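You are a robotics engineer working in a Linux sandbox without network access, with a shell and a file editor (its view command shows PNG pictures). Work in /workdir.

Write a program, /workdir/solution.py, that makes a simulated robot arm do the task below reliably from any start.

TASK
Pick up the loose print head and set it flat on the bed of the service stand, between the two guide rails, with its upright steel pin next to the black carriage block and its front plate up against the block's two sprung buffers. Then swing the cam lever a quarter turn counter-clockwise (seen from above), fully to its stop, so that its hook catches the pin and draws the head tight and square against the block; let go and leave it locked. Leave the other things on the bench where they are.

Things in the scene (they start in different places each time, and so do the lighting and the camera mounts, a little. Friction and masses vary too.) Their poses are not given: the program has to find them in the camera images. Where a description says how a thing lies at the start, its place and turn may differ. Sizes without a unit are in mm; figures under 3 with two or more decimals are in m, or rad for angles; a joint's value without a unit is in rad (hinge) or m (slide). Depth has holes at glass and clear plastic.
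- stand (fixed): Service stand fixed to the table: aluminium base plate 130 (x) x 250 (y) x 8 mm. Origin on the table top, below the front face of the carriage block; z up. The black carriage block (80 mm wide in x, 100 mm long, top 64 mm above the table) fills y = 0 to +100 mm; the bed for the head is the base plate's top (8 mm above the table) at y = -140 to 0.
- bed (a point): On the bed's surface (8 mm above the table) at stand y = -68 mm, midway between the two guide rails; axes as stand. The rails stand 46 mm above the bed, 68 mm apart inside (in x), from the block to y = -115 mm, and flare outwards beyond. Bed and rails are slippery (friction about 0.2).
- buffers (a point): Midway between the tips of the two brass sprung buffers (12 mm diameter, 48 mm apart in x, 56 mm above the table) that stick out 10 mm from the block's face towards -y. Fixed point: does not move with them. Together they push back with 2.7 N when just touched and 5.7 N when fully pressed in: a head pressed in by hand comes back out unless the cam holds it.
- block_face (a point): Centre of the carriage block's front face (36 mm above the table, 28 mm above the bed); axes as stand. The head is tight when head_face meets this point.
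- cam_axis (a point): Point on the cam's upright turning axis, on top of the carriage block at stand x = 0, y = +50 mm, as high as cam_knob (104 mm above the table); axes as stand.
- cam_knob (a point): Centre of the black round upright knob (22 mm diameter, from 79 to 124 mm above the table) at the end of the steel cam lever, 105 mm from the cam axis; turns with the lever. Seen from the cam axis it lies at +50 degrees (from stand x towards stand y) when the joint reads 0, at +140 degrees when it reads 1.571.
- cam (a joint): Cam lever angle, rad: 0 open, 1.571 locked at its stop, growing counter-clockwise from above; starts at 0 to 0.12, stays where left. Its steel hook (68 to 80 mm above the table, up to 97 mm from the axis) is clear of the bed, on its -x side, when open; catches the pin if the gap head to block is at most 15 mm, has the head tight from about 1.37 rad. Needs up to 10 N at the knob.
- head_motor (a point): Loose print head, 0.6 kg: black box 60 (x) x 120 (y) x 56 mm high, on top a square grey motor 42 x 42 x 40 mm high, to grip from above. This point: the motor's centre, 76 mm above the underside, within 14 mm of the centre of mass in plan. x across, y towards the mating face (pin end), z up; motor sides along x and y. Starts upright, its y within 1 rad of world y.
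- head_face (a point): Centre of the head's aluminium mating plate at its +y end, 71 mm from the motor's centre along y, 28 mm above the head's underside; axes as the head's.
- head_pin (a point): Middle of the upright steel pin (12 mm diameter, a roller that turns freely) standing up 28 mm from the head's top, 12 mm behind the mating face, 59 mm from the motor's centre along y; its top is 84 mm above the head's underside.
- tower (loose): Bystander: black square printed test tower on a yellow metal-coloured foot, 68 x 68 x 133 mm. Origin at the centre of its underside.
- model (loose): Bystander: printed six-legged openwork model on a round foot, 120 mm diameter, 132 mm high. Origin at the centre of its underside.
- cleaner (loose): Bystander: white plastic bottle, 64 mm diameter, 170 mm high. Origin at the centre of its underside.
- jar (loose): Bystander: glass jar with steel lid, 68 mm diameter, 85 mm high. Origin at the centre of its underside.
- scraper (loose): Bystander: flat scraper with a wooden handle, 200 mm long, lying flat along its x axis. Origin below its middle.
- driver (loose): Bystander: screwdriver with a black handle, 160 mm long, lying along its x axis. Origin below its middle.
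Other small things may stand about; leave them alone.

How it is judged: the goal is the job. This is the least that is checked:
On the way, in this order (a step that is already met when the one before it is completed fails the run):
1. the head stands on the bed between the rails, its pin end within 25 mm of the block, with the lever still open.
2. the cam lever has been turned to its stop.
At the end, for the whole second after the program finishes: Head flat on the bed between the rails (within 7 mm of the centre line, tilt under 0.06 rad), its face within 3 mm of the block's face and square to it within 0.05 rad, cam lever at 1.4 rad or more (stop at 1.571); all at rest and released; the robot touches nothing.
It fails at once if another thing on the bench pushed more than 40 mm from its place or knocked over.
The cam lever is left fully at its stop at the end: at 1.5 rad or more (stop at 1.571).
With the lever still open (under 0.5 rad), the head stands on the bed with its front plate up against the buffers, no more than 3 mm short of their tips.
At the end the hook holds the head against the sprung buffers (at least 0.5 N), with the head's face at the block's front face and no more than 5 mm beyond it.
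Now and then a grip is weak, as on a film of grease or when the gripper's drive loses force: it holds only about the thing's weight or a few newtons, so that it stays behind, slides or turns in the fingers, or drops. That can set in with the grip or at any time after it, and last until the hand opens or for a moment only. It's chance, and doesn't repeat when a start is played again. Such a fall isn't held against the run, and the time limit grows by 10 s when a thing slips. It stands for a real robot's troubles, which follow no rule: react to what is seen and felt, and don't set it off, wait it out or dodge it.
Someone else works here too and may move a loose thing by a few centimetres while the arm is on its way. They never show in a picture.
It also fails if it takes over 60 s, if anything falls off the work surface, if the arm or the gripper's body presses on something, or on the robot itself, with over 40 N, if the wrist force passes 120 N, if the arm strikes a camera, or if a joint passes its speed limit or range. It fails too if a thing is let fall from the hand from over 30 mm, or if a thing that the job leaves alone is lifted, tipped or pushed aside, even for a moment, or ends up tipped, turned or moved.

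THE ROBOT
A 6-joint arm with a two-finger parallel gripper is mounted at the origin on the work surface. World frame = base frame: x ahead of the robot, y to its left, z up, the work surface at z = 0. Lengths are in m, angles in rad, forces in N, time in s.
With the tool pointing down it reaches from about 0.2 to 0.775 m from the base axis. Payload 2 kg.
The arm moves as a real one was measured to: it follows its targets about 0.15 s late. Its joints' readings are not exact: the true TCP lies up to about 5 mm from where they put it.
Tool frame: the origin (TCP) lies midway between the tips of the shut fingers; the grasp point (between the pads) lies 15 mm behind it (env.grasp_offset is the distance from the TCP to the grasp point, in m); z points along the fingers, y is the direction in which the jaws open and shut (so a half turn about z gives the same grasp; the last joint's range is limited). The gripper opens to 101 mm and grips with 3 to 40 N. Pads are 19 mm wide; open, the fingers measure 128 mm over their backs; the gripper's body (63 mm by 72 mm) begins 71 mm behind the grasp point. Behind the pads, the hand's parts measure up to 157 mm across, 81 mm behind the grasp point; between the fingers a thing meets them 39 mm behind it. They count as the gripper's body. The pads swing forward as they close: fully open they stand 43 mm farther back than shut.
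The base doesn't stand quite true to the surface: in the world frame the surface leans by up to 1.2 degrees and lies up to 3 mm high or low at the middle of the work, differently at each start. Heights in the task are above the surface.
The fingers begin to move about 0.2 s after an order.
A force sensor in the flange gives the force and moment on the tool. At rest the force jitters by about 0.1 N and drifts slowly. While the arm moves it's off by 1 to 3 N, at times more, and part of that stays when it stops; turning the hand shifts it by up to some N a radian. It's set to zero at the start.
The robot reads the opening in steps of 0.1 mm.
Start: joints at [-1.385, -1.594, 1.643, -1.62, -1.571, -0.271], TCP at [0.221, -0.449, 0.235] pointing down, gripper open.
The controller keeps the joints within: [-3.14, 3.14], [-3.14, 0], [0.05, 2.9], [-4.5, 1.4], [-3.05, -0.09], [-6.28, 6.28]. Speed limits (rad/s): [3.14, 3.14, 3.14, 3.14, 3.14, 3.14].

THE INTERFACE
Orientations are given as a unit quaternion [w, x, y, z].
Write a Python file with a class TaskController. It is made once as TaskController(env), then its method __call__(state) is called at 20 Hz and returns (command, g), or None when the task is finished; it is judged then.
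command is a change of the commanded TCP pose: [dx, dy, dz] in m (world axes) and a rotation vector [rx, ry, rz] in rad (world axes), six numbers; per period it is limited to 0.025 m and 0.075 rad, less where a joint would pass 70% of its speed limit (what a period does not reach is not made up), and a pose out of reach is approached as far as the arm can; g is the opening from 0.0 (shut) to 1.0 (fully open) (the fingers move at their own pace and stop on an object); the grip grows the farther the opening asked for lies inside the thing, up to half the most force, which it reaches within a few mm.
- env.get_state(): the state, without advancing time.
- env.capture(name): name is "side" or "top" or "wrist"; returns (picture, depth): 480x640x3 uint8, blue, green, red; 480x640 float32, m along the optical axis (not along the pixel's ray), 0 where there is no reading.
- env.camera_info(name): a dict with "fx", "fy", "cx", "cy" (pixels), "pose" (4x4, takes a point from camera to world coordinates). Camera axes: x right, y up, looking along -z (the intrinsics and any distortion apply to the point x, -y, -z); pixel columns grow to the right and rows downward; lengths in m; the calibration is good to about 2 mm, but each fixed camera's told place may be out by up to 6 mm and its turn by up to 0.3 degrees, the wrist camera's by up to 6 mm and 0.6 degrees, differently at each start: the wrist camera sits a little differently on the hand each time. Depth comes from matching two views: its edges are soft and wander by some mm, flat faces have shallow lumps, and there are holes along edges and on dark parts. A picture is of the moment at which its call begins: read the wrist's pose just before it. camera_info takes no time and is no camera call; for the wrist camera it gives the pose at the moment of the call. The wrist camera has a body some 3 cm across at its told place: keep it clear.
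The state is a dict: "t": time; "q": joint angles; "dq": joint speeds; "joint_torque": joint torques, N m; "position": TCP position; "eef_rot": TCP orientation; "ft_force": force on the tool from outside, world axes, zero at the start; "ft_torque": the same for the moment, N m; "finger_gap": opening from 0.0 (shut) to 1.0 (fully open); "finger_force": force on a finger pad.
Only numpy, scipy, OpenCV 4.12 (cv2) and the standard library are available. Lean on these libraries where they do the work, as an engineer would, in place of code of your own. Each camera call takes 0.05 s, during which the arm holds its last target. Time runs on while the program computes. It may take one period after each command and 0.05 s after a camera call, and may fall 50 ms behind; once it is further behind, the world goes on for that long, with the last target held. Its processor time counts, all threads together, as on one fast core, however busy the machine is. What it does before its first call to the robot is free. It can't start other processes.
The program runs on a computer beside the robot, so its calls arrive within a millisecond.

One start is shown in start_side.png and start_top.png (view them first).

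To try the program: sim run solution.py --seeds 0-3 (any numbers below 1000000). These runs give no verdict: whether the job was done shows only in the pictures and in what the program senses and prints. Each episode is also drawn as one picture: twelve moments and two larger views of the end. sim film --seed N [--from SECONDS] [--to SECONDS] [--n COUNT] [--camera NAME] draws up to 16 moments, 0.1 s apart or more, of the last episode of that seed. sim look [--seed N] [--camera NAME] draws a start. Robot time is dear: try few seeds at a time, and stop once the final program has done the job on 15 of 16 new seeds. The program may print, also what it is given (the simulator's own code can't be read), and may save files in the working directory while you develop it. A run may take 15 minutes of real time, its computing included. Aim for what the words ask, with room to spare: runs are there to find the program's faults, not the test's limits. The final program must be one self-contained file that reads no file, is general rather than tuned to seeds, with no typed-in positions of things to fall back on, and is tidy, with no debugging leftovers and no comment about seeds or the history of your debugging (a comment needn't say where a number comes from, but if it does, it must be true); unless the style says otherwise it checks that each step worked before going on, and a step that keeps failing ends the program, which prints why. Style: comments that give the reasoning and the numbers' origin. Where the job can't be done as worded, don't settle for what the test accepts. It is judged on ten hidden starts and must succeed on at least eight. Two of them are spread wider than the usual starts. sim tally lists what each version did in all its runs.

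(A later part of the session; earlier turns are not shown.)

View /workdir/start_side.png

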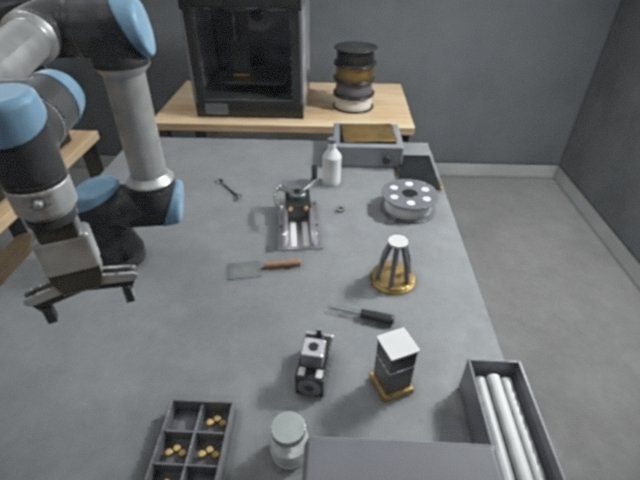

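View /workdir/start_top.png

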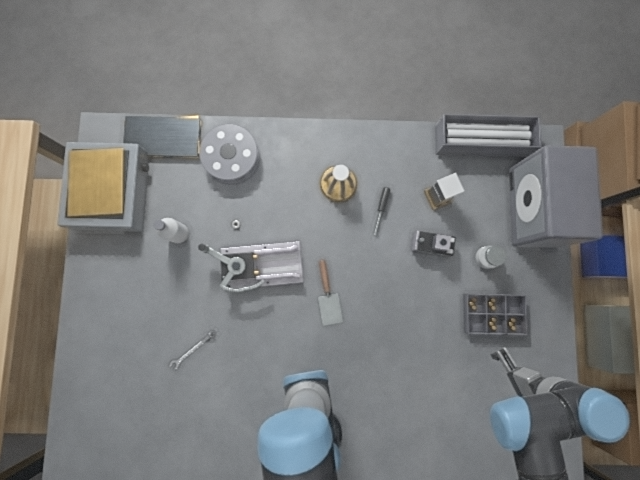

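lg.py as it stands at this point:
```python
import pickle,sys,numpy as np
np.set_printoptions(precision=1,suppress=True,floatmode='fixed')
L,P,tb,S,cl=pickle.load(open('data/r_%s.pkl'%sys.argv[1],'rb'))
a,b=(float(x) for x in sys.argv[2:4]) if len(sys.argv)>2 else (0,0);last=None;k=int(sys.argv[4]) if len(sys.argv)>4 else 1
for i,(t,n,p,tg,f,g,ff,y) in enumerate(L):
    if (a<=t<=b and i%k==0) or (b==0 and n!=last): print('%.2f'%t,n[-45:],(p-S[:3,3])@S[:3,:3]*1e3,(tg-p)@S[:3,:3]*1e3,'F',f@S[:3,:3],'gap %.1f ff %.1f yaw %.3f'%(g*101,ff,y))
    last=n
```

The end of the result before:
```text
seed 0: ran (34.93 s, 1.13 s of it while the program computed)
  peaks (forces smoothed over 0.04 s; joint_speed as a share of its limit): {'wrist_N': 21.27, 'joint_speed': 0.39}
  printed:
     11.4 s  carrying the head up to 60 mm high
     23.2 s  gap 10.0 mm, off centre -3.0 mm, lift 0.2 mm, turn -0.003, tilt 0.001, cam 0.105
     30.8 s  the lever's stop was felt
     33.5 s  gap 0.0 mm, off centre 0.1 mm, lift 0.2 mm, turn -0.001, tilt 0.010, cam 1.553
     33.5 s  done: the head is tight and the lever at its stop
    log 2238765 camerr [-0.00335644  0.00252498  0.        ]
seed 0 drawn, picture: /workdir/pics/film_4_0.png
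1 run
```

View /workdir/pics/film_4_0.png

```bash
cd /workdir; python3 lg.py 2238765; python3 lg.py 2238765 10 21.5 2;  python3 lg.py 2238765 26 31.5 2
```

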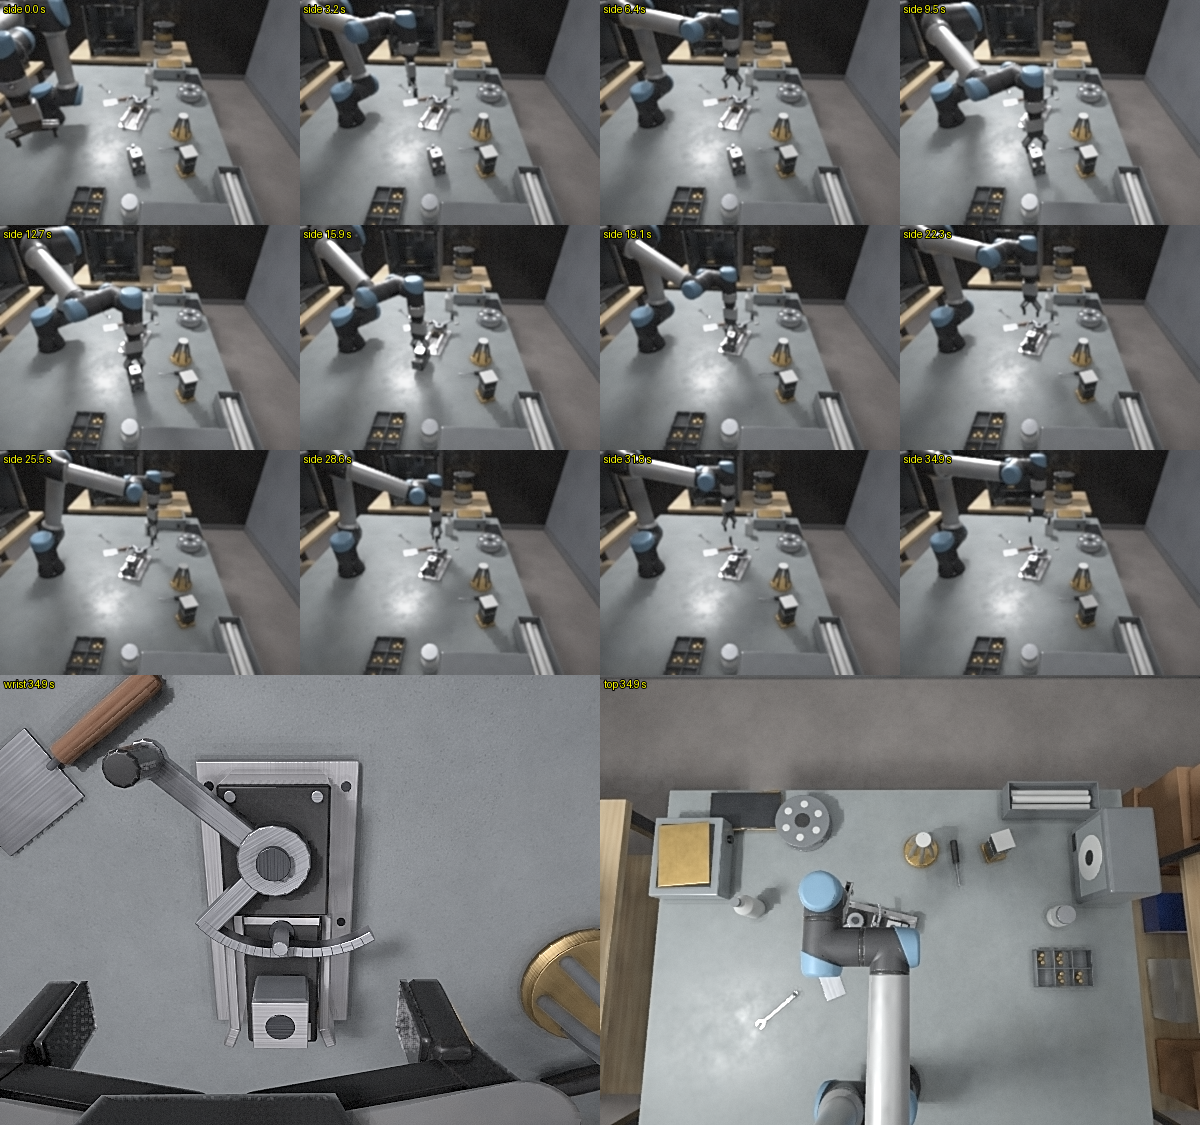

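```text
0.00 wait [-146.8 -576.4  232.8] [0.0 0.0 0.0] F [0.0 0.0 0.0] gap 101.0 ff 0.0 yaw -1.114
0.05 jaws/wait [-146.8 -576.4  232.8] [-0.0  0.0 -0.0] F [-0.1 -0.0  0.0] gap 101.0 ff 0.0 yaw -1.114
1.30 find_stand/travel/follow [-146.8 -576.4  232.8] [ 0.1  0.5 -0.0] F [ 0.2 -0.1 -0.0] gap 60.6 ff 0.0 yaw -1.114
4.30 find_stand/travel/settle/wait [  0.9  52.1 205.9] [ 1.2  5.4 -0.2] F [-2.9 -9.9  0.3] gap 101.0 ff 0.0 yaw 1.308
4.60 find_stand/move/follow [  2.1  57.4 205.7] [-0.0 -1.7 -0.9] F [ -3.1 -10.0  -0.1] gap 101.0 ff 0.0 yaw 1.329
5.38 find_stand/settle/wait [  0.2 -34.5 157.8] [ -0.6 -14.6  -7.6] F [ -3.3 -10.1  -0.2] gap 101.0 ff 0.0 yaw 1.330
5.67 _head/grasp_head/find_head/travel/move/follow [ -0.4 -48.8 150.3] [-0.0 -0.3  2.2] F [-2.7 -9.4  0.3] gap 101.0 ff 0.0 yaw 1.331
6.12 seat_head/grasp_head/find_head/travel/follow [ -0.1 -49.0 189.7] [ 0.1 -1.2 16.2] F [-3.3 -9.5  0.5] gap 84.9 ff 0.0 yaw 1.331
7.47 _head/grasp_head/find_head/travel/settle/wait [ 109.2 -338.8  206.5] [  4.1 -11.3   0.1] F [ -0.2 -10.8  -0.1] gap 60.6 ff 0.0 yaw 1.925
7.78 seat_head/grasp_head/move/follow [ 113.2 -349.9  206.6] [ 0.3 -0.5 -1.3] F [  0.0 -10.2  -0.2] gap 60.6 ff 0.0 yaw 1.949
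8.64 seat_head/grasp_head/settle/wait [ 122.9 -371.1  124.3] [  1.3  -2.9 -11.2] F [  0.0 -12.5  -0.6] gap 60.6 ff 0.0 yaw 1.911
8.94 seat_head/grasp_head/move/follow [ 124.1 -374.0  113.3] [ 0.1 -0.1 -0.7] F [ -0.0 -10.9   0.3] gap 60.6 ff 0.0 yaw 1.906
9.84 seat_head/grasp_head/wait [ 124.5 -373.9   67.4] [ 0.1 -0.0 -4.3] F [ -0.0 -10.9   0.7] gap 60.6 ff 0.0 yaw 1.906
10.09 seat_head/grasp_head/jaws/wait [ 124.5 -373.9   63.2] [ 0.0 -0.0 -0.2] F [ -0.3 -11.1   0.8] gap 60.6 ff 0.0 yaw 1.906
10.64 seat_head/carry_head/move/follow [ 124.9 -373.8   63.4] [-0.4 -0.0  0.1] F [  0.6 -10.5   3.0] gap 41.7 ff 22.9 yaw 1.906
11.14 seat_head/carry_head/wait [ 124.2 -373.6   74.2] [ 0.4 -0.2  3.9] F [ -1.0 -11.4  -7.0] gap 41.7 ff 21.8 yaw 1.906
11.44 seat_head/carry_head/carry_leg/move/follow [ 124.1 -373.6   77.3] [ 0.4 -0.2  1.5] F [ -0.4 -11.2  -7.9] gap 41.7 ff 21.8 yaw 1.906
12.19 seat_head/carry_head/carry_leg/follow [ 124.0 -374.5  104.7] [0.1 0.1 3.8] F [  0.0 -11.2  -7.1] gap 41.7 ff 21.8 yaw 1.906
14.94 seat_head/carry_head/carry_leg/wait [   1.3 -248.8   85.9] [-0.6 -1.6  0.5] F [ -3.0 -10.2  -7.2] gap 41.7 ff 21.7 yaw 1.337
15.19 seat_head/carry_head/carry_leg/move/follow [   0.3 -250.1   85.8] [ 0.4 -0.2  0.5] F [-2.9 -9.2 -7.1] gap 41.7 ff 21.7 yaw 1.329
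15.49 seat_head/carry_head/carry_leg/follow [   0.1 -250.1   85.8] [0.3 0.2 0.5] F [-3.0 -9.7 -7.2] gap 41.7 ff 21.7 yaw 1.327
17.79 seat_head/carry_head/carry_leg/wait [ -0.1 -85.8  85.7] [0.5 2.6 0.6] F [ -3.3 -10.1  -7.1] gap 41.7 ff 21.8 yaw 1.327
18.04 seat_head/slide_head_home/move/follow [ -0.1 -83.3  85.7] [0.5 0.1 0.1] F [ -3.1 -10.0  -7.1] gap 41.7 ff 21.8 yaw 1.327
18.54 seat_head/slide_head_home/wait [  0.1 -83.3  76.0] [ 0.6 -0.0 -2.6] F [-3.3 -9.8 -6.4] gap 41.7 ff 21.8 yaw 1.330
18.84 seat_head/slide_head_home/move/follow [  0.2 -83.3  72.8] [ 0.4 -0.0  0.2] F [-3.5 -9.8 -7.2] gap 41.7 ff 21.8 yaw 1.332
19.54 seat_head/slide_head_home/wait [ -0.3 -83.2  69.8] [-0.1 -0.1  0.1] F [-4.3 -8.2  1.2] gap 41.7 ff 22.6 yaw 1.331
19.74 seat_head/slide_head_home/move/follow [ -0.4 -83.2  69.8] [-0.0  0.0  0.1] F [-2.7 -9.1 -1.7] gap 41.7 ff 22.3 yaw 1.331
20.69 seat_head/slide_head_home/wait [ -1.3 -75.6  69.8] [-0.1  0.9  0.1] F [ -2.1 -11.5  -1.5] gap 41.7 ff 22.3 yaw 1.329
20.99 seat_head/slide_head_home/jaws/wait [ -1.3 -75.1  69.9] [-0.0  0.3  0.0] F [ -2.6 -11.6  -1.5] gap 41.7 ff 22.4 yaw 1.329
21.49 inspect/travel/move/follow [ -1.4 -74.8  69.9] [-0.0  0.0  2.0] F [ -3.1 -10.0   0.1] gap 60.6 ff 0.0 yaw 1.329
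22.19 inspect/travel/follow [ -0.7 -74.5 189.5] [-0.7  2.0 16.5] F [-3.1 -9.0  0.0] gap 60.6 ff 0.0 yaw 1.329
22.89 inspect/travel/settle/wait [  0.2  43.5 209.6] [-0.2 16.5  0.4] F [-2.6 -7.5  0.1] gap 101.0 ff 0.0 yaw 1.330
23.19 swing_lever/travel/follow [ -0.0  59.7 210.0] [0.5 1.0 0.0] F [ -3.2 -10.4   0.2] gap 101.0 ff 0.0 yaw 1.330
24.19 swing_lever/travel/settle/wait [ 53.1 131.9 210.1] [4.5 6.2 0.0] F [-5.0 -7.4  0.2] gap 48.5 ff 0.0 yaw 0.788
24.49 swing_lever/move/follow [ 57.5 138.0 210.1] [ 0.1  0.1 -1.6] F [-5.1 -7.7  0.2] gap 48.5 ff 0.0 yaw 0.741
25.84 swing_lever/jaws/wait [ 57.6 138.0  97.6] [ 0.1  0.0 -4.5] F [-5.0 -7.4  0.5] gap 48.5 ff 0.0 yaw 0.740
26.34 swing_lever/follow [ 57.7 138.1  93.2] [-0.1  0.1 -0.0] F [-4.8 -7.4  0.5] gap 28.0 ff 0.0 yaw 0.740
29.49 swing_lever/wait [-77.6 122.1  93.2] [-0.9 -0.8 -0.1] F [  2.1 -10.0   0.2] gap 28.0 ff 0.3 yaw 2.153
29.69 swing_lever/follow [-78.3 121.4  93.1] [-0.5 -0.4 -0.1] F [  2.4 -10.5  -0.0] gap 28.0 ff 0.3 yaw 2.163
30.79 swing_lever/jaws/wait [-82.5 116.0  93.3] [ 0.0  0.1 -0.0] F [ 16.7   1.4 -12.4] gap 28.2 ff 9.1 yaw 2.240
31.29 inspect/travel/move/follow [-82.5 116.2  93.2] [0.0 0.0 1.9] F [  1.8 -10.4   0.0] gap 48.5 ff 0.0 yaw 2.236
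31.94 inspect/travel/follow [-82.0 116.6 190.2] [-0.2 -0.5 15.4] F [  1.4 -11.1   0.1] gap 48.5 ff 0.0 yaw 2.236
33.19 inspect/travel/settle/wait [ -3.6  62.4 209.8] [ 3.6 -2.4  0.2] F [-1.9 -9.3  0.6] gap 101.0 ff 0.0 yaw 1.370
33.49  [ -0.1  60.0 210.0] [ 0.1 -0.0  0.0] F [-3.3 -9.1  0.2] gap 101.0 ff 0.0 yaw 1.331
10.09 seat_head/grasp_head/jaws/wait [ 124.5 -373.9   63.2] [ 0.0 -0.0 -0.2] F [ -0.3 -11.1   0.8] gap 60.6 ff 0.0 yaw 1.906
10.24 seat_head/grasp_head/jaws/wait [ 124.5 -373.9   63.1] [ 0.0  0.0 -0.0] F [ -0.1 -11.1   0.9] gap 60.6 ff 0.0 yaw 1.906
10.34 seat_head/grasp_head/jaws/wait [ 124.5 -373.9   63.1] [-0.0 -0.0 -0.0] F [ -0.1 -11.0   0.6] gap 60.6 ff 0.0 yaw 1.906
10.44 seat_head/grasp_head/jaws/wait [ 124.5 -373.9   63.1] [-0.0  0.0 -0.0] F [ -0.2 -10.9   0.7] gap 49.2 ff 0.0 yaw 1.906
10.54 seat_head/grasp_head/jaws/wait [ 124.9 -373.8   63.4] [-0.4 -0.0 -0.3] F [  1.1 -10.4   1.9] gap 41.7 ff 22.7 yaw 1.906
10.64 seat_head/carry_head/move/follow [ 124.9 -373.8   63.4] [-0.4 -0.0  0.1] F [  0.6 -10.5   3.0] gap 41.7 ff 22.9 yaw 1.906
10.74 seat_head/carry_head/move/follow [ 124.9 -373.8   63.5] [-0.3 -0.0  2.8] F [  1.7 -11.3   0.2] gap 41.7 ff 22.5 yaw 1.906
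10.84 seat_head/carry_head/move/follow [ 124.2 -373.6   63.9] [ 0.4 -0.2  6.7] F [ -0.4 -11.2  -7.7] gap 41.7 ff 21.8 yaw 1.906
10.94 seat_head/carry_head/move/follow [ 124.0 -373.6   66.5] [ 0.5 -0.3  8.3] F [  0.2 -11.3  -7.7] gap 41.7 ff 21.8 yaw 1.906
11.04 seat_head/carry_head/move/follow [ 124.1 -373.6   70.5] [ 0.4 -0.2  7.2] F [  0.1 -11.1  -7.3] gap 41.7 ff 21.8 yaw 1.906
11.14 seat_head/carry_head/wait [ 124.2 -373.6   74.2] [ 0.4 -0.2  3.9] F [ -1.0 -11.4  -7.0] gap 41.7 ff 21.8 yaw 1.906
11.24 seat_head/carry_head/wait [ 124.2 -373.6   76.4] [ 0.4 -0.2  1.6] F [ -0.2 -10.8  -7.7] gap 41.7 ff 21.8 yaw 1.906
11.34 seat_head/carry_head/wait [ 124.2 -373.6   77.1] [ 0.4 -0.2  0.9] F [ -0.4 -10.8  -7.9] gap 41.7 ff 21.8 yaw 1.906
11.44 seat_head/carry_head/carry_leg/move/follow [ 124.1 -373.6   77.3] [ 0.4 -0.2  1.5] F [ -0.4 -11.2  -7.9] gap 41.7 ff 21.8 yaw 1.906
11.64 seat_head/carry_head/carry_leg/move/follow [ 124.1 -373.6   77.5] [ 0.4 -0.4  6.2] F [ -0.6 -11.3  -7.6] gap 41.7 ff 21.8 yaw 1.906
11.74 seat_head/carry_head/carry_leg/move/follow [ 124.0 -373.6   79.5] [ 0.4 -0.6 11.8] F [  0.3 -11.7  -8.3] gap 41.7 ff 21.8 yaw 1.906
11.89 seat_head/carry_head/carry_leg/move/follow [ 124.1 -373.9   87.3] [ 0.2 -0.5 12.2] F [  1.0 -11.8  -7.8] gap 41.7 ff 21.8 yaw 1.906
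11.99 seat_head/carry_head/carry_leg/move/follow [ 123.9 -374.0   92.7] [ 0.4 -0.6 13.3] F [ -0.0 -10.8  -8.0] gap 41.7 ff 21.8 yaw 1.906
12.09 seat_head/carry_head/carry_leg/move/follow [ 124.0 -374.3   99.5] [ 0.3 -0.4  9.1] F [  0.5 -10.5  -7.3] gap 41.7 ff 21.8 yaw 1.906
12.24 seat_head/carry_head/carry_leg/follow [ 124.0 -374.5  106.1] [-0.3  1.0  2.0] F [ -0.2 -10.6  -7.5] gap 41.7 ff 21.8 yaw 1.906
12.34 seat_head/carry_head/carry_leg/follow [ 123.8 -374.1  107.3] [-1.8  3.9 -0.8] F [ -0.0 -10.9  -7.3] gap 41.7 ff 21.8 yaw 1.905
12.49 seat_head/carry_head/carry_leg/follow [ 122.3 -371.4  106.4] [-3.0  6.3 -2.3] F [ -0.2 -10.4  -7.1] gap 41.7 ff 21.8 yaw 1.901
12.59 seat_head/carry_head/carry_leg/follow [ 120.8 -368.6  105.1] [-5.0 10.3 -4.8] F [ -0.2 -11.1  -7.0] gap 41.7 ff 21.8 yaw 1.896
12.69 seat_head/carry_head/carry_leg/follow [ 118.2 -363.5  102.5] [-6.4 12.8 -8.3] F [ -0.3 -11.9  -6.8] gap 41.7 ff 21.8 yaw 1.887
12.84 seat_head/carry_head/carry_leg/follow [ 114.0 -355.3   97.2] [-7.2 13.9 -8.0] F [ -0.3 -11.8  -6.1] gap 41.7 ff 21.8 yaw 1.874
12.94 seat_head/carry_head/carry_leg/follow [ 110.4 -348.6   92.5] [-9.7 18.3 -5.7] F [  0.2 -12.0  -7.2] gap 41.7 ff 21.8 yaw 1.861
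13.09 seat_head/carry_head/carry_leg/follow [ 103.0 -335.1   87.3] [-8.9 16.3  2.7] F [ -0.2 -10.1  -7.7] gap 41.7 ff 21.8 yaw 1.837
13.19 seat_head/carry_head/carry_leg/follow [  98.4 -327.0   87.3] [-10.7  18.9  11.3] F [ -0.1 -11.1  -7.9] gap 41.7 ff 21.8 yaw 1.821
13.29 seat_head/carry_head/carry_leg/follow [  92.6 -317.0   91.8] [-11.6  19.7  15.8] F [ -0.2 -11.3  -8.8] gap 41.7 ff 21.7 yaw 1.800
13.44 seat_head/carry_head/carry_leg/follow [  85.0 -304.0  101.5] [-11.1  17.5  15.1] F [ -1.3 -10.8  -7.4] gap 41.7 ff 21.8 yaw 1.772
13.54 seat_head/carry_head/carry_leg/follow [  79.2 -295.1  108.7] [-13.4  19.9  12.4] F [ -1.2 -10.4  -8.0] gap 41.7 ff 21.8 yaw 1.750
13.69 seat_head/carry_head/carry_leg/follow [  69.5 -280.3  118.5] [-12.7  16.7   2.7] F [-1.1 -9.7 -6.4] gap 41.7 ff 21.8 yaw 1.711
13.79 seat_head/carry_head/carry_leg/follow [  63.3 -272.1  120.1] [-14.9  17.8  -4.1] F [ -1.2 -12.9  -6.1] gap 41.7 ff 21.8 yaw 1.684
13.89 seat_head/carry_head/carry_leg/follow [  55.4 -262.4  119.1] [-15.1  15.4 -10.8] F [ -1.3 -11.0  -6.5] gap 41.7 ff 21.8 yaw 1.650
14.04 seat_head/carry_head/carry_leg/follow [  45.2 -251.6  112.2] [-13.0  10.3 -11.0] F [ -1.5 -10.3  -6.4] gap 41.7 ff 21.8 yaw 1.604
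14.14 seat_head/carry_head/carry_leg/follow [  38.4 -246.1  106.4] [-14.2   7.9 -11.3] F [-1.5 -9.8 -7.4] gap 41.7 ff 21.8 yaw 1.571
14.29 seat_head/carry_head/carry_leg/follow [  27.5 -239.7   97.4] [-10.5   2.1  -7.7] F [-2.4 -9.4 -7.2] gap 41.7 ff 21.8 yaw 1.514
14.39 seat_head/carry_head/carry_leg/follow [  22.1 -238.2   93.3] [-11.2  -1.6  -6.7] F [ -1.6 -10.4  -6.7] gap 41.7 ff 21.8 yaw 1.482
14.49 seat_head/carry_head/carry_leg/follow [  15.8 -238.4   89.0] [-9.7 -5.0 -2.6] F [-2.4 -9.3 -7.2] gap 41.7 ff 21.8 yaw 1.443
14.64 seat_head/carry_head/carry_leg/follow [   8.8 -241.1   86.3] [-5.7 -5.8  0.1] F [ -2.3 -10.1  -7.6] gap 41.7 ff 21.8 yaw 1.395
14.74 seat_head/carry_head/carry_leg/follow [   5.4 -244.0   86.0] [-4.0 -5.5  0.4] F [ -2.9 -10.0  -7.5] gap 41.7 ff 21.7 yaw 1.370
14.89 seat_head/carry_head/carry_leg/follow [   1.9 -248.0   85.9] [-1.2 -2.3  0.5] F [ -3.0 -10.2  -7.1] gap 41.7 ff 21.7 yaw 1.342
14.99 seat_head/carry_head/carry_leg/wait [   0.9 -249.4   85.9] [-0.2 -1.0  0.5] F [-2.8 -9.6 -7.2] gap 41.7 ff 21.7 yaw 1.333
15.09 seat_head/carry_head/carry_leg/wait [   0.5 -249.9   85.9] [ 0.3 -0.4  0.5] F [-3.2 -9.5 -6.9] gap 41.7 ff 21.7 yaw 1.330
15.19 seat_head/carry_head/carry_leg/move/follow [   0.3 -250.1   85.8] [ 0.4 -0.2  0.5] F [-2.9 -9.2 -7.1] gap 41.7 ff 21.7 yaw 1.329
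15.34 seat_head/carry_head/carry_leg/move/follow [   0.3 -250.2   85.8] [ 0.2 -0.1  0.5] F [-3.1 -9.6 -7.1] gap 41.7 ff 21.7 yaw 1.328
15.44 seat_head/carry_head/carry_leg/move/follow [   0.2 -250.1   85.8] [ 0.2 -0.1  0.4] F [-3.1 -9.7 -7.0] gap 41.7 ff 21.7 yaw 1.328
15.59 seat_head/carry_head/carry_leg/follow [   0.0 -250.1   85.7] [0.4 1.2 0.5] F [-3.2 -9.9 -6.8] gap 41.7 ff 21.7 yaw 1.327
15.69 seat_head/carry_head/carry_leg/follow [  -0.0 -249.7   85.7] [0.4 4.6 0.5] F [ -2.9 -10.2  -7.4] gap 41.7 ff 21.7 yaw 1.327
15.79 seat_head/carry_head/carry_leg/follow [  -0.0 -247.7   85.7] [0.4 8.6 0.5] F [-2.4 -9.9 -7.4] gap 41.7 ff 21.7 yaw 1.326
15.94 seat_head/carry_head/carry_leg/follow [  -0.0 -242.6   85.7] [ 0.4 11.4  0.5] F [ -3.2 -10.2  -7.4] gap 41.7 ff 21.8 yaw 1.326
16.04 seat_head/carry_head/carry_leg/follow [  -0.0 -237.1   85.7] [ 0.4 15.5  0.5] F [ -2.5 -11.2  -6.9] gap 41.7 ff 21.8 yaw 1.326
16.19 seat_head/carry_head/carry_leg/follow [  -0.0 -225.8   85.7] [ 0.4 15.0  0.5] F [-2.3 -9.9 -7.5] gap 41.7 ff 21.8 yaw 1.327
16.29 seat_head/carry_head/carry_leg/follow [  -0.0 -218.6   85.7] [ 0.4 19.7  0.5] F [ -2.6 -11.5  -7.1] gap 41.7 ff 21.8 yaw 1.326
16.39 seat_head/carry_head/carry_leg/follow [   0.0 -208.6   85.7] [ 0.4 22.2  0.5] F [ -3.7 -11.6  -6.9] gap 41.7 ff 21.8 yaw 1.326
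16.54 seat_head/carry_head/carry_leg/follow [   0.0 -194.2   85.7] [ 0.4 20.9  0.5] F [ -3.5 -10.8  -7.3] gap 41.7 ff 21.8 yaw 1.327
16.64 seat_head/carry_head/carry_leg/follow [   0.0 -183.7   85.7] [ 0.4 23.6  0.5] F [ -3.2 -10.2  -6.9] gap 41.7 ff 21.8 yaw 1.326
16.79 seat_head/carry_head/carry_leg/follow [   0.0 -166.3   85.7] [ 0.4 19.2  0.5] F [-3.1 -9.8 -7.7] gap 41.7 ff 21.8 yaw 1.327
16.89 seat_head/carry_head/carry_leg/follow [   0.0 -156.8   85.7] [ 0.4 22.3  0.5] F [ -1.9 -10.9  -6.9] gap 41.7 ff 21.8 yaw 1.326
16.99 seat_head/carry_head/carry_leg/follow [   0.0 -145.2   85.7] [ 0.4 22.5  0.5] F [ -2.8 -10.7  -7.0] gap 41.7 ff 21.8 yaw 1.326
17.14 seat_head/carry_head/carry_leg/follow [  -0.0 -130.3   85.7] [ 0.4 18.4  0.5] F [-3.0 -9.8 -6.6] gap 41.7 ff 21.8 yaw 1.327
17.24 seat_head/carry_head/carry_leg/follow [   0.0 -120.8   85.7] [ 0.4 18.5  0.5] F [ -2.9 -10.7  -6.9] gap 41.7 ff 21.8 yaw 1.326
17.39 seat_head/carry_head/carry_leg/follow [  -0.0 -107.0   85.7] [ 0.4 12.5  0.5] F [-2.7 -9.9 -7.2] gap 41.7 ff 21.8 yaw 1.327
17.49 seat_head/carry_head/carry_leg/follow [  -0.0 -100.5   85.7] [ 0.4 12.1  0.5] F [ -2.9 -10.3  -7.8] gap 41.7 ff 21.8 yaw 1.327
17.59 seat_head/carry_head/carry_leg/follow [ -0.1 -93.9  85.7] [0.5 9.3 0.5] F [-3.4 -9.4 -7.8] gap 41.7 ff 21.8 yaw 1.327
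17.74 seat_head/carry_head/carry_leg/follow [ -0.1 -87.2  85.7] [0.5 3.9 0.5] F [ -3.8 -10.3  -7.1] gap 41.7 ff 21.8 yaw 1.327
17.84 seat_head/carry_head/carry_leg/wait [ -0.1 -84.7  85.7] [0.5 1.5 0.5] F [-3.2 -9.4 -7.1] gap 41.7 ff 21.8 yaw 1.327
17.94 seat_head/carry_head/carry_leg/wait [ -0.1 -83.7  85.7] [0.5 0.4 0.5] F [-3.2 -9.9 -7.1] gap 41.7 ff 21.8 yaw 1.327
18.04 seat_head/slide_head_home/move/follow [ -0.1 -83.3  85.7] [0.5 0.1 0.1] F [ -3.1 -10.0  -7.1] gap 41.7 ff 21.8 yaw 1.327
18.19 seat_head/slide_head_home/move/follow [ -0.1 -83.3  85.6] [ 0.5 -0.0 -2.7] F [ -3.2 -10.4  -6.8] gap 41.7 ff 21.8 yaw 1.327
18.29 seat_head/slide_head_home/move/follow [  0.0 -83.3  84.4] [ 0.5 -0.0 -5.7] F [ -2.7 -10.0  -6.5] gap 41.7 ff 21.8 yaw 1.327
18.39 seat_head/slide_head_home/move/follow [  0.0 -83.3  81.4] [ 0.6 -0.0 -6.4] F [-3.0 -9.9 -6.1] gap 41.7 ff 21.8 yaw 1.328
18.49 seat_head/slide_head_home/move/follow [  0.1 -83.3  77.7] [ 0.6 -0.0 -4.3] F [-3.0 -9.8 -6.7] gap 41.7 ff 21.8 yaw 1.330
18.59 seat_head/slide_head_home/wait [  0.1 -83.3  74.7] [ 0.5 -0.0 -1.3] F [-3.5 -9.7 -6.5] gap 41.7 ff 21.8 yaw 1.331
18.69 seat_head/slide_head_home/wait [  0.1 -83.3  73.3] [ 0.6 -0.0  0.1] F [-3.3 -9.8 -7.1] gap 41.7 ff 21.8 yaw 1.332
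18.79 seat_head/slide_head_home/wait [  0.2 -83.3  72.9] [ 0.5 -0.0  0.4] F [-3.0 -9.9 -6.9] gap 41.7 ff 21.8 yaw 1.332
18.94 seat_head/slide_head_home/move/follow [  0.2 -83.3  72.8] [ 0.4 -0.0 -0.1] F [ -2.9 -10.1  -6.6] gap 41.7 ff 21.8 yaw 1.332
19.04 seat_head/slide_head_home/move/follow [  0.1 -83.3  72.5] [ 0.2 -0.0 -0.5] F [ -3.3 -10.0  -6.9] gap 41.7 ff 21.8 yaw 1.332
19.14 seat_head/slide_head_home/move/follow [  0.0 -83.3  72.0] [ 0.2  0.0 -0.7] F [ -3.3 -10.1  -6.9] gap 41.7 ff 21.8 yaw 1.332
19.24 seat_head/slide_head_home/move/follow [ -0.1 -83.3  71.4] [ 0.2 -0.0 -0.7] F [-3.6 -9.6 -6.7] gap 41.7 ff 21.8 yaw 1.331
19.34 seat_head/slide_head_home/move/follow [ -0.3 -83.3  70.7] [ 0.2 -0.0 -0.7] F [-3.2 -9.8 -7.2] gap 41.7 ff 21.8 yaw 1.331
19.44 seat_head/slide_head_home/move/follow [ -0.4 -83.3  70.1] [ 0.2 -0.0 -0.7] F [-3.4 -9.3 -5.4] gap 41.7 ff 21.9 yaw 1.331
19.54 seat_head/slide_head_home/wait [ -0.3 -83.2  69.8] [-0.1 -0.1  0.1] F [-4.3 -8.2  1.2] gap 41.7 ff 22.6 yaw 1.331
19.64 seat_head/slide_head_home/wait [ -0.3 -83.2  69.8] [-0.0 -0.1  0.1] F [-3.4 -8.4 -0.6] gap 41.7 ff 22.4 yaw 1.331
19.74 seat_head/slide_head_home/move/follow [ -0.4 -83.2  69.8] [-0.0  0.0  0.1] F [-2.7 -9.1 -1.7] gap 41.7 ff 22.3 yaw 1.331
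19.84 seat_head/slide_head_home/move/follow [ -0.4 -83.2  69.8] [-0.1  0.5  0.1] F [-2.1 -8.7 -2.1] gap 41.7 ff 22.3 yaw 1.331
19.94 seat_head/slide_head_home/move/follow [ -0.4 -83.1  69.8] [-0.1  1.3  0.1] F [ -2.1 -10.0  -3.1] gap 41.7 ff 22.2 yaw 1.331
20.04 seat_head/slide_head_home/move/follow [ -0.5 -82.7  69.8] [-0.2  2.0  0.1] F [ -2.9 -11.1  -2.0] gap 41.7 ff 22.3 yaw 1.331
20.14 seat_head/slide_head_home/move/follow [ -0.7 -81.8  69.8] [-0.2  2.5  0.1] F [ -2.8 -11.6  -2.1] gap 41.7 ff 22.3 yaw 1.331
20.24 seat_head/slide_head_home/move/follow [ -0.8 -80.7  69.8] [-0.2  2.6  0.1] F [ -3.0 -11.4  -2.0] gap 41.7 ff 22.3 yaw 1.330
20.34 seat_head/slide_head_home/move/follow [ -0.9 -79.4  69.8] [-0.2  2.6  0.1] F [ -2.5 -11.7  -2.0] gap 41.7 ff 22.3 yaw 1.330
20.44 seat_head/slide_head_home/move/follow [ -1.0 -78.1  69.8] [-0.2  2.4  0.1] F [ -2.5 -11.2  -1.8] gap 41.7 ff 22.3 yaw 1.330
20.54 seat_head/slide_head_home/move/follow [ -1.2 -77.0  69.8] [-0.2  1.9  0.1] F [ -2.6 -11.7  -1.4] gap 41.7 ff 22.3 yaw 1.330
20.64 seat_head/slide_head_home/move/follow [ -1.3 -76.0  69.8] [-0.1  1.2  0.1] F [ -2.2 -12.0  -1.8] gap 41.7 ff 22.3 yaw 1.329
20.74 seat_head/slide_head_home/wait [ -1.3 -75.4  69.8] [-0.1  0.6  0.0] F [ -2.8 -11.7  -2.0] gap 41.7 ff 22.4 yaw 1.329
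20.84 seat_head/slide_head_home/wait [ -1.3 -75.1  69.8] [-0.0  0.4  0.0] F [ -2.3 -11.8  -1.4] gap 41.7 ff 22.4 yaw 1.329
20.94 seat_head/slide_head_home/wait [ -1.3 -75.1  69.9] [-0.0  0.3  0.0] F [ -2.5 -11.9  -1.4] gap 41.7 ff 22.4 yaw 1.329
21.04 seat_head/slide_head_home/jaws/wait [ -1.3 -75.1  69.9] [-0.0  0.3  0.0] F [ -2.6 -11.7  -1.3] gap 41.7 ff 22.4 yaw 1.329
21.14 seat_head/slide_head_home/jaws/wait [ -1.3 -75.0  69.9] [-0.0  0.3  0.0] F [ -2.8 -11.7  -1.3] gap 41.7 ff 22.4 yaw 1.329
21.24 seat_head/slide_head_home/jaws/wait [ -1.4 -74.9  69.8] [0.1 0.1 0.1] F [ -3.2 -10.2   0.2] gap 46.7 ff 0.0 yaw 1.329
21.34 seat_head/slide_head_home/jaws/wait [ -1.4 -74.8  69.9] [-0.0  0.0 -0.0] F [ -2.9 -10.2   0.3] gap 59.3 ff 0.0 yaw 1.329
21.44 seat_head/slide_head_home/jaws/wait [ -1.4 -74.8  69.9] [-0.0  0.0 -0.0] F [ -3.1 -10.0   0.4] gap 60.6 ff 0.0 yaw 1.329
26.04 swing_lever/jaws/wait [ 57.6 138.1  93.5] [ 0.0  0.0 -0.3] F [-5.0 -7.5  0.9] gap 48.5 ff 0.0 yaw 0.740
26.14 swing_lever/jaws/wait [ 57.6 138.1  93.2] [ 0.0  0.0 -0.1] F [-4.8 -7.2  0.4] gap 37.1 ff 0.0 yaw 0.740
26.24 swing_lever/jaws/wait [ 57.7 138.1  93.2] [ 0.0  0.0 -0.0] F [-5.1 -7.4  0.8] gap 28.1 ff 0.0 yaw 0.740
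26.34 swing_lever/follow [ 57.7 138.1  93.2] [-0.1  0.1 -0.0] F [-4.8 -7.4  0.5] gap 28.0 ff 0.0 yaw 0.740
26.44 swing_lever/follow [ 57.6 138.1  93.2] [-0.8  0.5 -0.0] F [-4.7 -7.2  0.8] gap 28.0 ff 0.0 yaw 0.741
26.54 swing_lever/follow [ 57.4 138.3  93.2] [-1.9  1.2  0.0] F [-4.7 -7.0  0.6] gap 28.0 ff 0.0 yaw 0.744
26.64 swing_lever/follow [ 56.5 138.8  93.2] [-3.2  2.0 -0.0] F [-4.8 -7.3  0.2] gap 28.0 ff 0.0 yaw 0.754
26.74 swing_lever/follow [ 55.1 139.7  93.2] [-4.4  2.7 -0.0] F [-4.3 -8.3 -0.2] gap 28.0 ff 0.4 yaw 0.771
26.84 swing_lever/follow [ 52.9 141.0  93.2] [-5.6  3.2 -0.0] F [-5.0 -8.6 -0.1] gap 28.0 ff 0.4 yaw 0.795
26.94 swing_lever/follow [ 50.1 142.6  93.1] [-6.8  3.5  0.0] F [-4.0 -7.8 -0.3] gap 28.0 ff 0.4 yaw 0.826
27.04 swing_lever/follow [ 46.7 144.4  93.1] [-7.9  3.7  0.0] F [-3.6 -8.8  0.2] gap 28.0 ff 0.5 yaw 0.862
27.14 swing_lever/follow [ 42.7 146.3  93.1] [-8.9  3.7  0.1] F [-2.8 -9.1 -1.2] gap 28.0 ff 0.5 yaw 0.904
27.24 swing_lever/follow [ 38.1 148.2  93.1] [-9.9  3.5  0.1] F [-3.2 -8.4 -1.2] gap 28.0 ff 0.5 yaw 0.952
27.34 swing_lever/follow [ 33.0 150.1  93.1] [-10.8   3.2   0.0] F [-3.0 -8.1 -1.1] gap 28.0 ff 0.5 yaw 1.003
27.44 swing_lever/follow [ 27.4 151.8  93.1] [-11.5   2.7   0.1] F [-3.0 -9.4 -0.8] gap 28.0 ff 0.5 yaw 1.059
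27.54 swing_lever/follow [ 21.4 153.2  93.1] [-12.2   2.1   0.0] F [-1.9 -9.2 -1.2] gap 28.0 ff 0.5 yaw 1.118
27.64 swing_lever/follow [ 15.0 154.4  93.1] [-12.7   1.4   0.0] F [-2.9 -9.6 -0.4] gap 28.0 ff 0.5 yaw 1.180
27.74 swing_lever/follow [  8.4 155.2  93.1] [-13.1   0.5   0.0] F [ -2.3 -10.3  -0.7] gap 28.0 ff 0.5 yaw 1.244
27.84 swing_lever/follow [  1.5 155.5  93.1] [-13.3  -0.3   0.0] F [ -2.4 -10.3  -0.3] gap 28.0 ff 0.5 yaw 1.309
27.94 swing_lever/follow [ -5.5 155.4  93.1] [-13.3  -1.2   0.0] F [ -1.7 -11.7  -0.7] gap 28.0 ff 0.5 yaw 1.376
28.04 swing_lever/follow [-12.5 154.9  93.1] [-13.2  -2.1  -0.0] F [ -0.5 -10.8   0.4] gap 28.0 ff 0.5 yaw 1.444
28.14 swing_lever/follow [-19.5 153.8  93.1] [-12.9  -2.9  -0.0] F [-0.1 -9.7 -1.7] gap 28.0 ff 0.5 yaw 1.511
28.24 swing_lever/follow [-26.4 152.3  93.1] [-12.5  -3.7  -0.0] F [ -1.0 -11.3  -1.4] gap 28.0 ff 0.5 yaw 1.578
28.34 swing_lever/follow [-32.9 150.4  93.1] [-12.0  -4.4  -0.1] F [  1.0 -10.2  -1.5] gap 28.0 ff 1.2 yaw 1.644
28.44 swing_lever/follow [-39.2 148.0  93.1] [-11.4  -4.9  -0.1] F [  1.1 -12.1  -1.8] gap 28.0 ff 1.2 yaw 1.709
28.54 swing_lever/follow [-45.2 145.4  93.1] [-10.6  -5.2  -0.0] F [  2.7 -11.8  -2.0] gap 28.0 ff 1.3 yaw 1.771
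28.64 swing_lever/follow [-50.7 142.6  93.2] [-9.8 -5.5 -0.1] F [  2.9 -11.3  -1.6] gap 28.0 ff 1.3 yaw 1.831
28.74 swing_lever/follow [-55.7 139.6  93.2] [-8.9 -5.6 -0.1] F [  3.5 -11.0  -1.7] gap 28.1 ff 1.8 yaw 1.887
28.84 swing_lever/follow [-60.3 136.6  93.2] [-7.9 -5.4 -0.1] F [  4.3 -11.8  -2.1] gap 28.1 ff 1.7 yaw 1.940
28.94 swing_lever/follow [-64.4 133.6  93.2] [-7.0 -5.2 -0.2] F [  5.5 -10.1  -1.2] gap 28.1 ff 1.8 yaw 1.988
29.04 swing_lever/follow [-68.0 130.8  93.2] [-6.0 -4.7 -0.2] F [  6.1 -10.3  -2.0] gap 28.1 ff 2.0 yaw 2.032
29.14 swing_lever/follow [-71.1 128.2  93.2] [-4.8 -4.1 -0.2] F [  3.9 -10.9   0.5] gap 28.1 ff 0.7 yaw 2.070
29.24 swing_lever/follow [-73.8 125.9  93.2] [-3.5 -3.3 -0.1] F [  2.4 -11.3  -0.2] gap 28.0 ff 0.5 yaw 2.102
29.34 swing_lever/follow [-75.7 124.0  93.2] [-2.5 -2.4 -0.1] F [  2.3 -10.0   0.7] gap 28.0 ff 0.4 yaw 2.128
29.44 swing_lever/follow [-77.1 122.6  93.2] [-1.4 -1.3 -0.1] F [  2.2 -10.3   0.3] gap 28.0 ff 0.3 yaw 2.147
29.54 swing_lever/wait [-77.9 121.8  93.1] [-0.6 -0.5 -0.1] F [ 1.9 -9.9 -0.0] gap 28.0 ff 0.3 yaw 2.158
29.64 swing_lever/wait [-78.2 121.4  93.1] [-0.3 -0.1 -0.1] F [  2.3 -10.2  -0.2] gap 28.0 ff 0.3 yaw 2.162
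29.74 swing_lever/follow [-78.3 121.3  93.1] [-0.7 -0.7 -0.1] F [  2.6 -10.0   0.2] gap 28.0 ff 0.3 yaw 2.164
29.84 swing_lever/follow [-78.6 121.1  93.1] [-1.0 -1.0 -0.1] F [  2.5 -10.5   0.2] gap 28.0 ff 0.3 yaw 2.167
29.94 swing_lever/follow [-79.0 120.6  93.1] [-1.1 -1.1 -0.1] F [ 2.5 -9.9 -0.1] gap 28.0 ff 0.4 yaw 2.174
30.04 swing_lever/follow [-79.5 120.0  93.1] [-1.2 -1.2 -0.1] F [  2.6 -10.7   0.2] gap 28.0 ff 0.4 yaw 2.181
30.14 swing_lever/follow [-80.1 119.4  93.1] [-1.2 -1.2 -0.1] F [  2.5 -10.3   0.6] gap 28.0 ff 0.4 yaw 2.189
30.24 swing_lever/follow [-80.6 118.7  93.1] [-1.1 -1.2 -0.1] F [  3.0 -10.4  -0.1] gap 28.0 ff 0.3 yaw 2.197
30.34 swing_lever/follow [-81.1 118.1  93.1] [-1.1 -1.2 -0.1] F [  2.9 -10.1  -0.0] gap 28.0 ff 0.3 yaw 2.205
30.44 swing_lever/follow [-81.7 117.5  93.1] [-1.1 -1.2 -0.1] F [  3.1 -10.5   0.2] gap 28.0 ff 0.3 yaw 2.213
30.54 swing_lever/follow [-82.2 116.8  93.1] [-1.1 -1.2 -0.1] F [ 3.8 -9.9  0.1] gap 28.0 ff 0.8 yaw 2.220
30.64 swing_lever/follow [-82.4 116.5  93.2] [-1.5 -1.5 -0.1] F [ 9.1 -5.3 -5.7] gap 28.1 ff 4.3 yaw 2.228
30.74 swing_lever/follow [-82.5 116.2  93.2] [0.0 0.0 0.0] F [ 14.0  -0.4 -10.1] gap 28.2 ff 7.7 yaw 2.236
30.84 swing_lever/jaws/wait [-82.4 116.1  93.2] [-0.1  0.0 -0.0] F [ 14.4  -0.5 -11.2] gap 28.2 ff 7.6 yaw 2.240
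30.94 swing_lever/jaws/wait [-82.3 116.4  93.2] [-0.2 -0.2  0.1] F [ 8.7 -4.7 -6.6] gap 28.2 ff 4.6 yaw 2.238
31.04 swing_lever/jaws/wait [-82.5 116.2  93.1] [0.0 0.0 0.1] F [  1.8 -10.6   0.0] gap 33.2 ff 0.0 yaw 2.237
31.14 swing_lever/jaws/wait [-82.5 116.1  93.2] [0.0 0.0 0.0] F [  1.9 -10.3   0.4] gap 46.0 ff 0.0 yaw 2.236
31.24 swing_lever/jaws/wait [-82.5 116.2  93.2] [0.0 0.0 0.0] F [  1.9 -10.3  -0.0] gap 48.5 ff 0.0 yaw 2.236
31.34 inspect/travel/move/follow [-82.5 116.2  93.3] [0.0 0.0 7.1] F [  1.7 -10.6   0.2] gap 48.5 ff 0.0 yaw 2.236
31.44 inspect/travel/move/follow [-82.7 116.1  95.4] [ 0.2  0.2 23.2] F [  1.6 -10.9  -0.6] gap 48.5 ff 0.0 yaw 2.236
```

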